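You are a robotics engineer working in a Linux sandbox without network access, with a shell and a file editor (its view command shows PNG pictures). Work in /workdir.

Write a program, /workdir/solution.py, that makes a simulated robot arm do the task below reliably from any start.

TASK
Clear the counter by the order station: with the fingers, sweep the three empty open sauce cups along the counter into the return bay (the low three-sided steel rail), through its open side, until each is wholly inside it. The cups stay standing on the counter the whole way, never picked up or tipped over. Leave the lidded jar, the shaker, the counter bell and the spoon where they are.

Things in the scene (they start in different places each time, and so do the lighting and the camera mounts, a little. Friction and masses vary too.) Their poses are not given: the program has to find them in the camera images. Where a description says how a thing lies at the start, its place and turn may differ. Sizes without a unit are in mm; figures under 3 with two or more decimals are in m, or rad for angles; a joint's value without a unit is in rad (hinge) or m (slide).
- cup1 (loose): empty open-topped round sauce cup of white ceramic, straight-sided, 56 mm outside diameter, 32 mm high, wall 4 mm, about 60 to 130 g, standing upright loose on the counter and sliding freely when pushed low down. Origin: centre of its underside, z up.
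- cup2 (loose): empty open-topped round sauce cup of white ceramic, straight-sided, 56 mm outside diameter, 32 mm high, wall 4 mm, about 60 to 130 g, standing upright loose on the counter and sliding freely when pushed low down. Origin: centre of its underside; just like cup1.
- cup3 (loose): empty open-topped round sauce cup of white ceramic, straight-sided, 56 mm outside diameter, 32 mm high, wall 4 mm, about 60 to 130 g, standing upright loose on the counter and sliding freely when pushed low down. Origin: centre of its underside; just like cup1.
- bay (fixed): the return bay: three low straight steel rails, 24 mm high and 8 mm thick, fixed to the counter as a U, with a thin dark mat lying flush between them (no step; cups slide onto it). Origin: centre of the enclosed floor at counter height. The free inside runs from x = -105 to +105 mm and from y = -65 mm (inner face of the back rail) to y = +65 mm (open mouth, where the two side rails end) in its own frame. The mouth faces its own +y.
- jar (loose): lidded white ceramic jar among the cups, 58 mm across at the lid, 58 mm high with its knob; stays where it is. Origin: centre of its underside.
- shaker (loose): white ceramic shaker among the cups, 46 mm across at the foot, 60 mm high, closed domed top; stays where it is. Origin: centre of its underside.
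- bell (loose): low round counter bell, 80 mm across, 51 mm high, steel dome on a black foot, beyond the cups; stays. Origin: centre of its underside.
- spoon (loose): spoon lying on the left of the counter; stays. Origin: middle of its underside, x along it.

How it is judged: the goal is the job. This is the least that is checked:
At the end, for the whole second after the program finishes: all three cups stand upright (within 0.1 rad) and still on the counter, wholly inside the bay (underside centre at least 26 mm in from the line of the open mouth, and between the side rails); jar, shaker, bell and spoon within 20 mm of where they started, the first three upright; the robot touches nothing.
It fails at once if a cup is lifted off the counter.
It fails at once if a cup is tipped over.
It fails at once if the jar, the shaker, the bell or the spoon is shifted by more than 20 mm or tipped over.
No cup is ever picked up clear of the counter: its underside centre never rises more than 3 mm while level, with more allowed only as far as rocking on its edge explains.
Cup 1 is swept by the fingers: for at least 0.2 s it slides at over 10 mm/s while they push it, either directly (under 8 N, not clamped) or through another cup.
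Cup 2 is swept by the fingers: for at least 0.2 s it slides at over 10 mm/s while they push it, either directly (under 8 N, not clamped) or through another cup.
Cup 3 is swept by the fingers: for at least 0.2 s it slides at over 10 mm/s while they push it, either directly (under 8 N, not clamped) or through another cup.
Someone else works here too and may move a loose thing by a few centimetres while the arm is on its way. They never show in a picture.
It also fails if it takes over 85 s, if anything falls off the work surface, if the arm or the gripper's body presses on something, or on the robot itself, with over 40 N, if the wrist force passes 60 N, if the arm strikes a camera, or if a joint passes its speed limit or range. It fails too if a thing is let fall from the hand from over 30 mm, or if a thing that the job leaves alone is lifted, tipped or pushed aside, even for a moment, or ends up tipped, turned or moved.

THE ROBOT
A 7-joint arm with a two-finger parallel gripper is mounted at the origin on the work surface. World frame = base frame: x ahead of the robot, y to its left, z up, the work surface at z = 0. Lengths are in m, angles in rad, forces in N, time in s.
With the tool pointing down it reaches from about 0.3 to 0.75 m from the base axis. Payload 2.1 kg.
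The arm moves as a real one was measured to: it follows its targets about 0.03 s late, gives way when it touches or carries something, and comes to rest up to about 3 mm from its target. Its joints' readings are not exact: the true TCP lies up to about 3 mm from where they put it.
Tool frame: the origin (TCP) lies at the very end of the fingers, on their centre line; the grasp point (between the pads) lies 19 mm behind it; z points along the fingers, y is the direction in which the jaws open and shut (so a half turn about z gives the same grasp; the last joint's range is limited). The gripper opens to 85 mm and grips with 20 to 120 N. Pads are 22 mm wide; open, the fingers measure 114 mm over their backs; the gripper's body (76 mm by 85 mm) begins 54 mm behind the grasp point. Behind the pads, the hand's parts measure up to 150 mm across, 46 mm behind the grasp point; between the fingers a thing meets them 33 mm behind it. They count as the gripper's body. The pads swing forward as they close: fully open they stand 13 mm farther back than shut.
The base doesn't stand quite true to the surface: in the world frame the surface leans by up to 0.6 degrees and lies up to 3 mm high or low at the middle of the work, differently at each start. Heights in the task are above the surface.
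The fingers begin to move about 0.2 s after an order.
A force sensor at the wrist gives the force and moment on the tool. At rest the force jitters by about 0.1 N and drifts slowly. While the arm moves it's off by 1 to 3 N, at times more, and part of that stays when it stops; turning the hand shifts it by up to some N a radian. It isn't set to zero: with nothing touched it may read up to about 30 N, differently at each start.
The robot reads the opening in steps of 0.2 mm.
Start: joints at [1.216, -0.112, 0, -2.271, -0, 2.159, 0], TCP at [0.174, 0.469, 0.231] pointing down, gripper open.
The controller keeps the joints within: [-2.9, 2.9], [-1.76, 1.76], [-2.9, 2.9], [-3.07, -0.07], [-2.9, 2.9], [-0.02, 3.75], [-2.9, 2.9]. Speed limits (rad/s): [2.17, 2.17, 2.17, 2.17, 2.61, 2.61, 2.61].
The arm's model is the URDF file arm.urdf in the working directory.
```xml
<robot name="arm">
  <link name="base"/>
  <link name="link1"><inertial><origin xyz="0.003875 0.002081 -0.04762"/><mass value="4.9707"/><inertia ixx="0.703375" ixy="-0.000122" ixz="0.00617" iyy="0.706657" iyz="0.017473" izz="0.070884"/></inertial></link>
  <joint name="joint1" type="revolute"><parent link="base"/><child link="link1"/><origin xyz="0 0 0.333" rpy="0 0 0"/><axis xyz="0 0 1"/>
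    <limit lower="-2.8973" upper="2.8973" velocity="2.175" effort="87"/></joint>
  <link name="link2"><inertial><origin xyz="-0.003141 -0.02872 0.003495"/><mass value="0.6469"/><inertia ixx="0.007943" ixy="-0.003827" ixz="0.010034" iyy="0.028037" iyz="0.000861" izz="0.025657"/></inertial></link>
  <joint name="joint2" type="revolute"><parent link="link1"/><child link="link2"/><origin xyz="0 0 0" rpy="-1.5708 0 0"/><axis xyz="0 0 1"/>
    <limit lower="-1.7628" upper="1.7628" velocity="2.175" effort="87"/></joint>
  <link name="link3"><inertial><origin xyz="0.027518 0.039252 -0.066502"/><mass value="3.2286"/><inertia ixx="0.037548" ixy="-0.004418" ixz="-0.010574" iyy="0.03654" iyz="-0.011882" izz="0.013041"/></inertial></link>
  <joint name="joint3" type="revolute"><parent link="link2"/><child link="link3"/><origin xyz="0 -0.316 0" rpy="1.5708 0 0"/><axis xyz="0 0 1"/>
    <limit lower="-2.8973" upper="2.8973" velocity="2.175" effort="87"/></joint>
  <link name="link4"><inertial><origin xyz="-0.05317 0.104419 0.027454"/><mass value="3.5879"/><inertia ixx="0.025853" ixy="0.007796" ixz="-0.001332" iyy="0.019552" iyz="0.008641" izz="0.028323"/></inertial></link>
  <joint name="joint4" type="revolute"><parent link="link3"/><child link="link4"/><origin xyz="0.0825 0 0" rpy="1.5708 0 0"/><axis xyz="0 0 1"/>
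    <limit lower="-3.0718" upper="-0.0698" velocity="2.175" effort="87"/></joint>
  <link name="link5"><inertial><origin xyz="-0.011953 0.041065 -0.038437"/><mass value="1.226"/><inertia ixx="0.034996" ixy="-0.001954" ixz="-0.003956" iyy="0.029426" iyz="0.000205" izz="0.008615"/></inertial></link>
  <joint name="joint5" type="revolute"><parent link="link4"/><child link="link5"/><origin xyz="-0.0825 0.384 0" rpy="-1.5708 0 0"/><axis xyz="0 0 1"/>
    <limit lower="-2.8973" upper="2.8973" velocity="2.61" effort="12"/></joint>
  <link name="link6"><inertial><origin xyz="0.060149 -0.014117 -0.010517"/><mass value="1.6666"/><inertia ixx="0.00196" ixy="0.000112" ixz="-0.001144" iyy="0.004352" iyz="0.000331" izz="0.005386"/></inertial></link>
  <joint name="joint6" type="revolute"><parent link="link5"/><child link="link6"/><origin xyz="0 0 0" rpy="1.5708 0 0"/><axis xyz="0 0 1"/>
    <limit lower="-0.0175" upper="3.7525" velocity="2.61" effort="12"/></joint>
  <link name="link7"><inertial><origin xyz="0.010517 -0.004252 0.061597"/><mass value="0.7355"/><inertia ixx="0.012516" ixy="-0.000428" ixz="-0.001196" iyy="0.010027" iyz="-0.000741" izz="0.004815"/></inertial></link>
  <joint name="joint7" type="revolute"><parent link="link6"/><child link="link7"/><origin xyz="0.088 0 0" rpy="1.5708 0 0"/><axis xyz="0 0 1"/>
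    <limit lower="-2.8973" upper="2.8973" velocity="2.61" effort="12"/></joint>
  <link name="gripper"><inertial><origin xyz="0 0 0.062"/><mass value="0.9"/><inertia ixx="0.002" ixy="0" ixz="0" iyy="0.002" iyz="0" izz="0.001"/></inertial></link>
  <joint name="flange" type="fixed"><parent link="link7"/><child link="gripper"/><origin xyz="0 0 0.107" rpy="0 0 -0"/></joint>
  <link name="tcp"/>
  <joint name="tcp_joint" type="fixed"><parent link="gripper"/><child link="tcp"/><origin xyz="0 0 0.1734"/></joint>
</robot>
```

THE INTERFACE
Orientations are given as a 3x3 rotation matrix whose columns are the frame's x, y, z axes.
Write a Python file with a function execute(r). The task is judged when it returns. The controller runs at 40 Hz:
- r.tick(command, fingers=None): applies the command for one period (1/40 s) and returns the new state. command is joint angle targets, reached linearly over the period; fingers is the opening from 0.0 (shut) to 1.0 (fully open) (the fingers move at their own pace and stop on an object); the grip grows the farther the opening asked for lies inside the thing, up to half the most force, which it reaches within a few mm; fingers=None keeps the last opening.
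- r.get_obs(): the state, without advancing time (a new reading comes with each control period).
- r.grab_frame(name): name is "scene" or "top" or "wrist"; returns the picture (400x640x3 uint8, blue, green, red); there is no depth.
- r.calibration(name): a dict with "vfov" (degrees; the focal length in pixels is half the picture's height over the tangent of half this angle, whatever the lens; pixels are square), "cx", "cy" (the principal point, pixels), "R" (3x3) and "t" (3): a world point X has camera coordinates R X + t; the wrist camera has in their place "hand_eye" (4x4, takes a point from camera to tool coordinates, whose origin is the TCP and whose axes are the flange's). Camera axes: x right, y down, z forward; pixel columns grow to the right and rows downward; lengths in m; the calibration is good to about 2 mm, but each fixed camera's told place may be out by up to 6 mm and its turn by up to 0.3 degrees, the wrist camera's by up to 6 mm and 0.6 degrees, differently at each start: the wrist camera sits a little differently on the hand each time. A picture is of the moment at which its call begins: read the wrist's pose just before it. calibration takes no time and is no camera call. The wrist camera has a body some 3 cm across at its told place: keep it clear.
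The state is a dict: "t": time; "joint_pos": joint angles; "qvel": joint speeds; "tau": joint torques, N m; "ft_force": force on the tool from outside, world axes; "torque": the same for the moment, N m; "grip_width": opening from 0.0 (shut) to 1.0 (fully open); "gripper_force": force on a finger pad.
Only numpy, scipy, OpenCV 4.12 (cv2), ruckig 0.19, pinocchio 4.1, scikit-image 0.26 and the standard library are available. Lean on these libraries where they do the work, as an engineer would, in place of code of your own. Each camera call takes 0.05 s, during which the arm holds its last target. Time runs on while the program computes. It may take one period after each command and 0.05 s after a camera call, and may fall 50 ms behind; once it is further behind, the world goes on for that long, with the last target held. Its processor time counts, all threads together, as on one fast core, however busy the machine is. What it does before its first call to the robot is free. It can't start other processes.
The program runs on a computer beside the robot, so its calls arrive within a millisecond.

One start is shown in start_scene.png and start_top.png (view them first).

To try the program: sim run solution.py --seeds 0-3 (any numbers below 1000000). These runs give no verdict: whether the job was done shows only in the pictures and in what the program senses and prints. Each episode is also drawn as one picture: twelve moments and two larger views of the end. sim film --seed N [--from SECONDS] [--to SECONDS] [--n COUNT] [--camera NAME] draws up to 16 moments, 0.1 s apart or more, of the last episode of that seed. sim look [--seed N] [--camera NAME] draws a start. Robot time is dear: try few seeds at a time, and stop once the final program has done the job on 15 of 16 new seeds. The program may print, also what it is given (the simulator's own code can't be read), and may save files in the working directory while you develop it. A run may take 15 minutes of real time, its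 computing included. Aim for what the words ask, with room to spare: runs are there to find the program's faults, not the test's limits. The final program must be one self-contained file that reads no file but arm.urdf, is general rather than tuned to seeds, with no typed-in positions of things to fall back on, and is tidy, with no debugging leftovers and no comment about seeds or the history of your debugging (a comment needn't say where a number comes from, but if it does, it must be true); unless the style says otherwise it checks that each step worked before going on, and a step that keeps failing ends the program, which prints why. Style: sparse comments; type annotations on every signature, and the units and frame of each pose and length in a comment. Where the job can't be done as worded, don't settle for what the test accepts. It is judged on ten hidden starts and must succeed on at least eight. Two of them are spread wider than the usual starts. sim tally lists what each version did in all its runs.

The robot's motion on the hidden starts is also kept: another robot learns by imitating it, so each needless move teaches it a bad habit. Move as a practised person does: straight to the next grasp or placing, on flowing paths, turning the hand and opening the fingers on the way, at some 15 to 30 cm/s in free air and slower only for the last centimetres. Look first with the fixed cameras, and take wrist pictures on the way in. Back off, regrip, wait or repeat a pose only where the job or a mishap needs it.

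View /workdir/start_scene.png

View /workdir/start_top.png

```bash
cd /workdir; ls -la; sim --help; nproc; python3 --version
```

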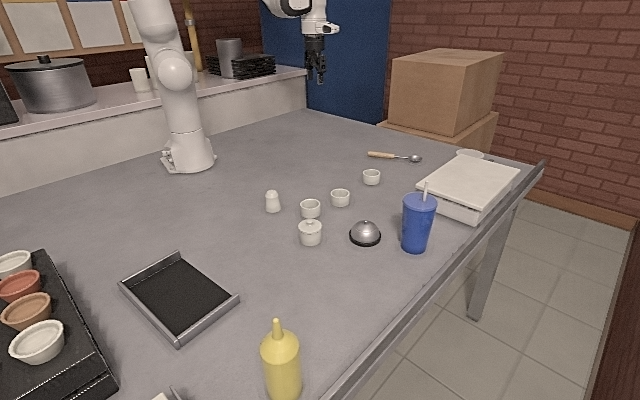

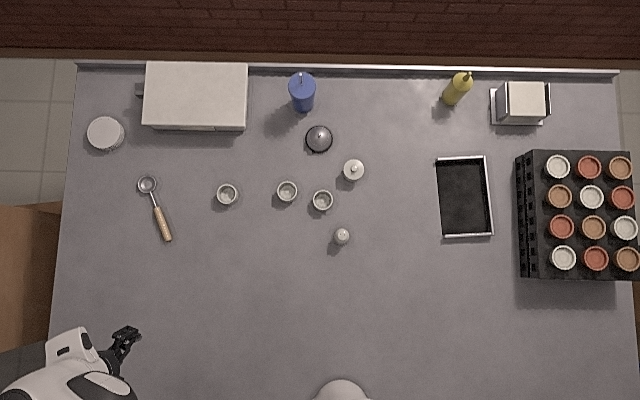

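```text
total 740
drwxr-xr-x  3 agent agent   4096 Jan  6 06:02 .
drwxr-xr-x 23 root  root    4096 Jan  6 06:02 ..
-rw-r--r--  1 agent agent   3563 Jan  1  1970 arm.urdf
drwxr-xr-x  2 agent agent   4096 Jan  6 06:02 pics
-rw-r--r--  1 agent agent 379966 Jan  1  1970 start_scene.png
-rw-r--r--  1 agent agent 359868 Jan  1  1970 start_top.png
usage: sim [-h] {run,look,film,tally} ...

positional arguments:
  {run,look,film,tally}

options:
  -h, --help            show this help message and exit
4
Python 3.13.15
```

```bash
cd /workdir; sim run --help; sim look --help; sim film --help; for s in 1 2 3 4 5 6 7 8; do sim look --seed $s --camera top; done; ls pics; sim tally
```

```text
usage: sim run [-h] [--seeds SEEDS] [--film] program

positional arguments:
  program

options:
  -h, --help     show this help message and exit
  --seeds SEEDS
  --film
usage: sim look [-h] [--seed SEED] [--camera CAMERA]

options:
  -h, --help       show this help message and exit
  --seed SEED
  --camera CAMERA
usage: sim film [-h] [--seed SEED] [--from START] [--to STOP] [--n N]
                [--camera CAMERA]

options:
  -h, --help       show this help message and exit
  --seed SEED
  --from START
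  --to STOP
  --n N
  --camera CAMERA
picture: /workdir/pics/look_1.png
picture: /workdir/pics/look_2.png
picture: /workdir/pics/look_3.png
picture: /workdir/pics/look_4.png
picture: /workdir/pics/look_5.png
picture: /workdir/pics/look_6.png
picture: /workdir/pics/look_7.png
picture: /workdir/pics/look_8.png
look_1.png
look_2.png
look_3.png
look_4.png
look_5.png
look_6.png
look_7.png
look_8.png
no runs yet
```

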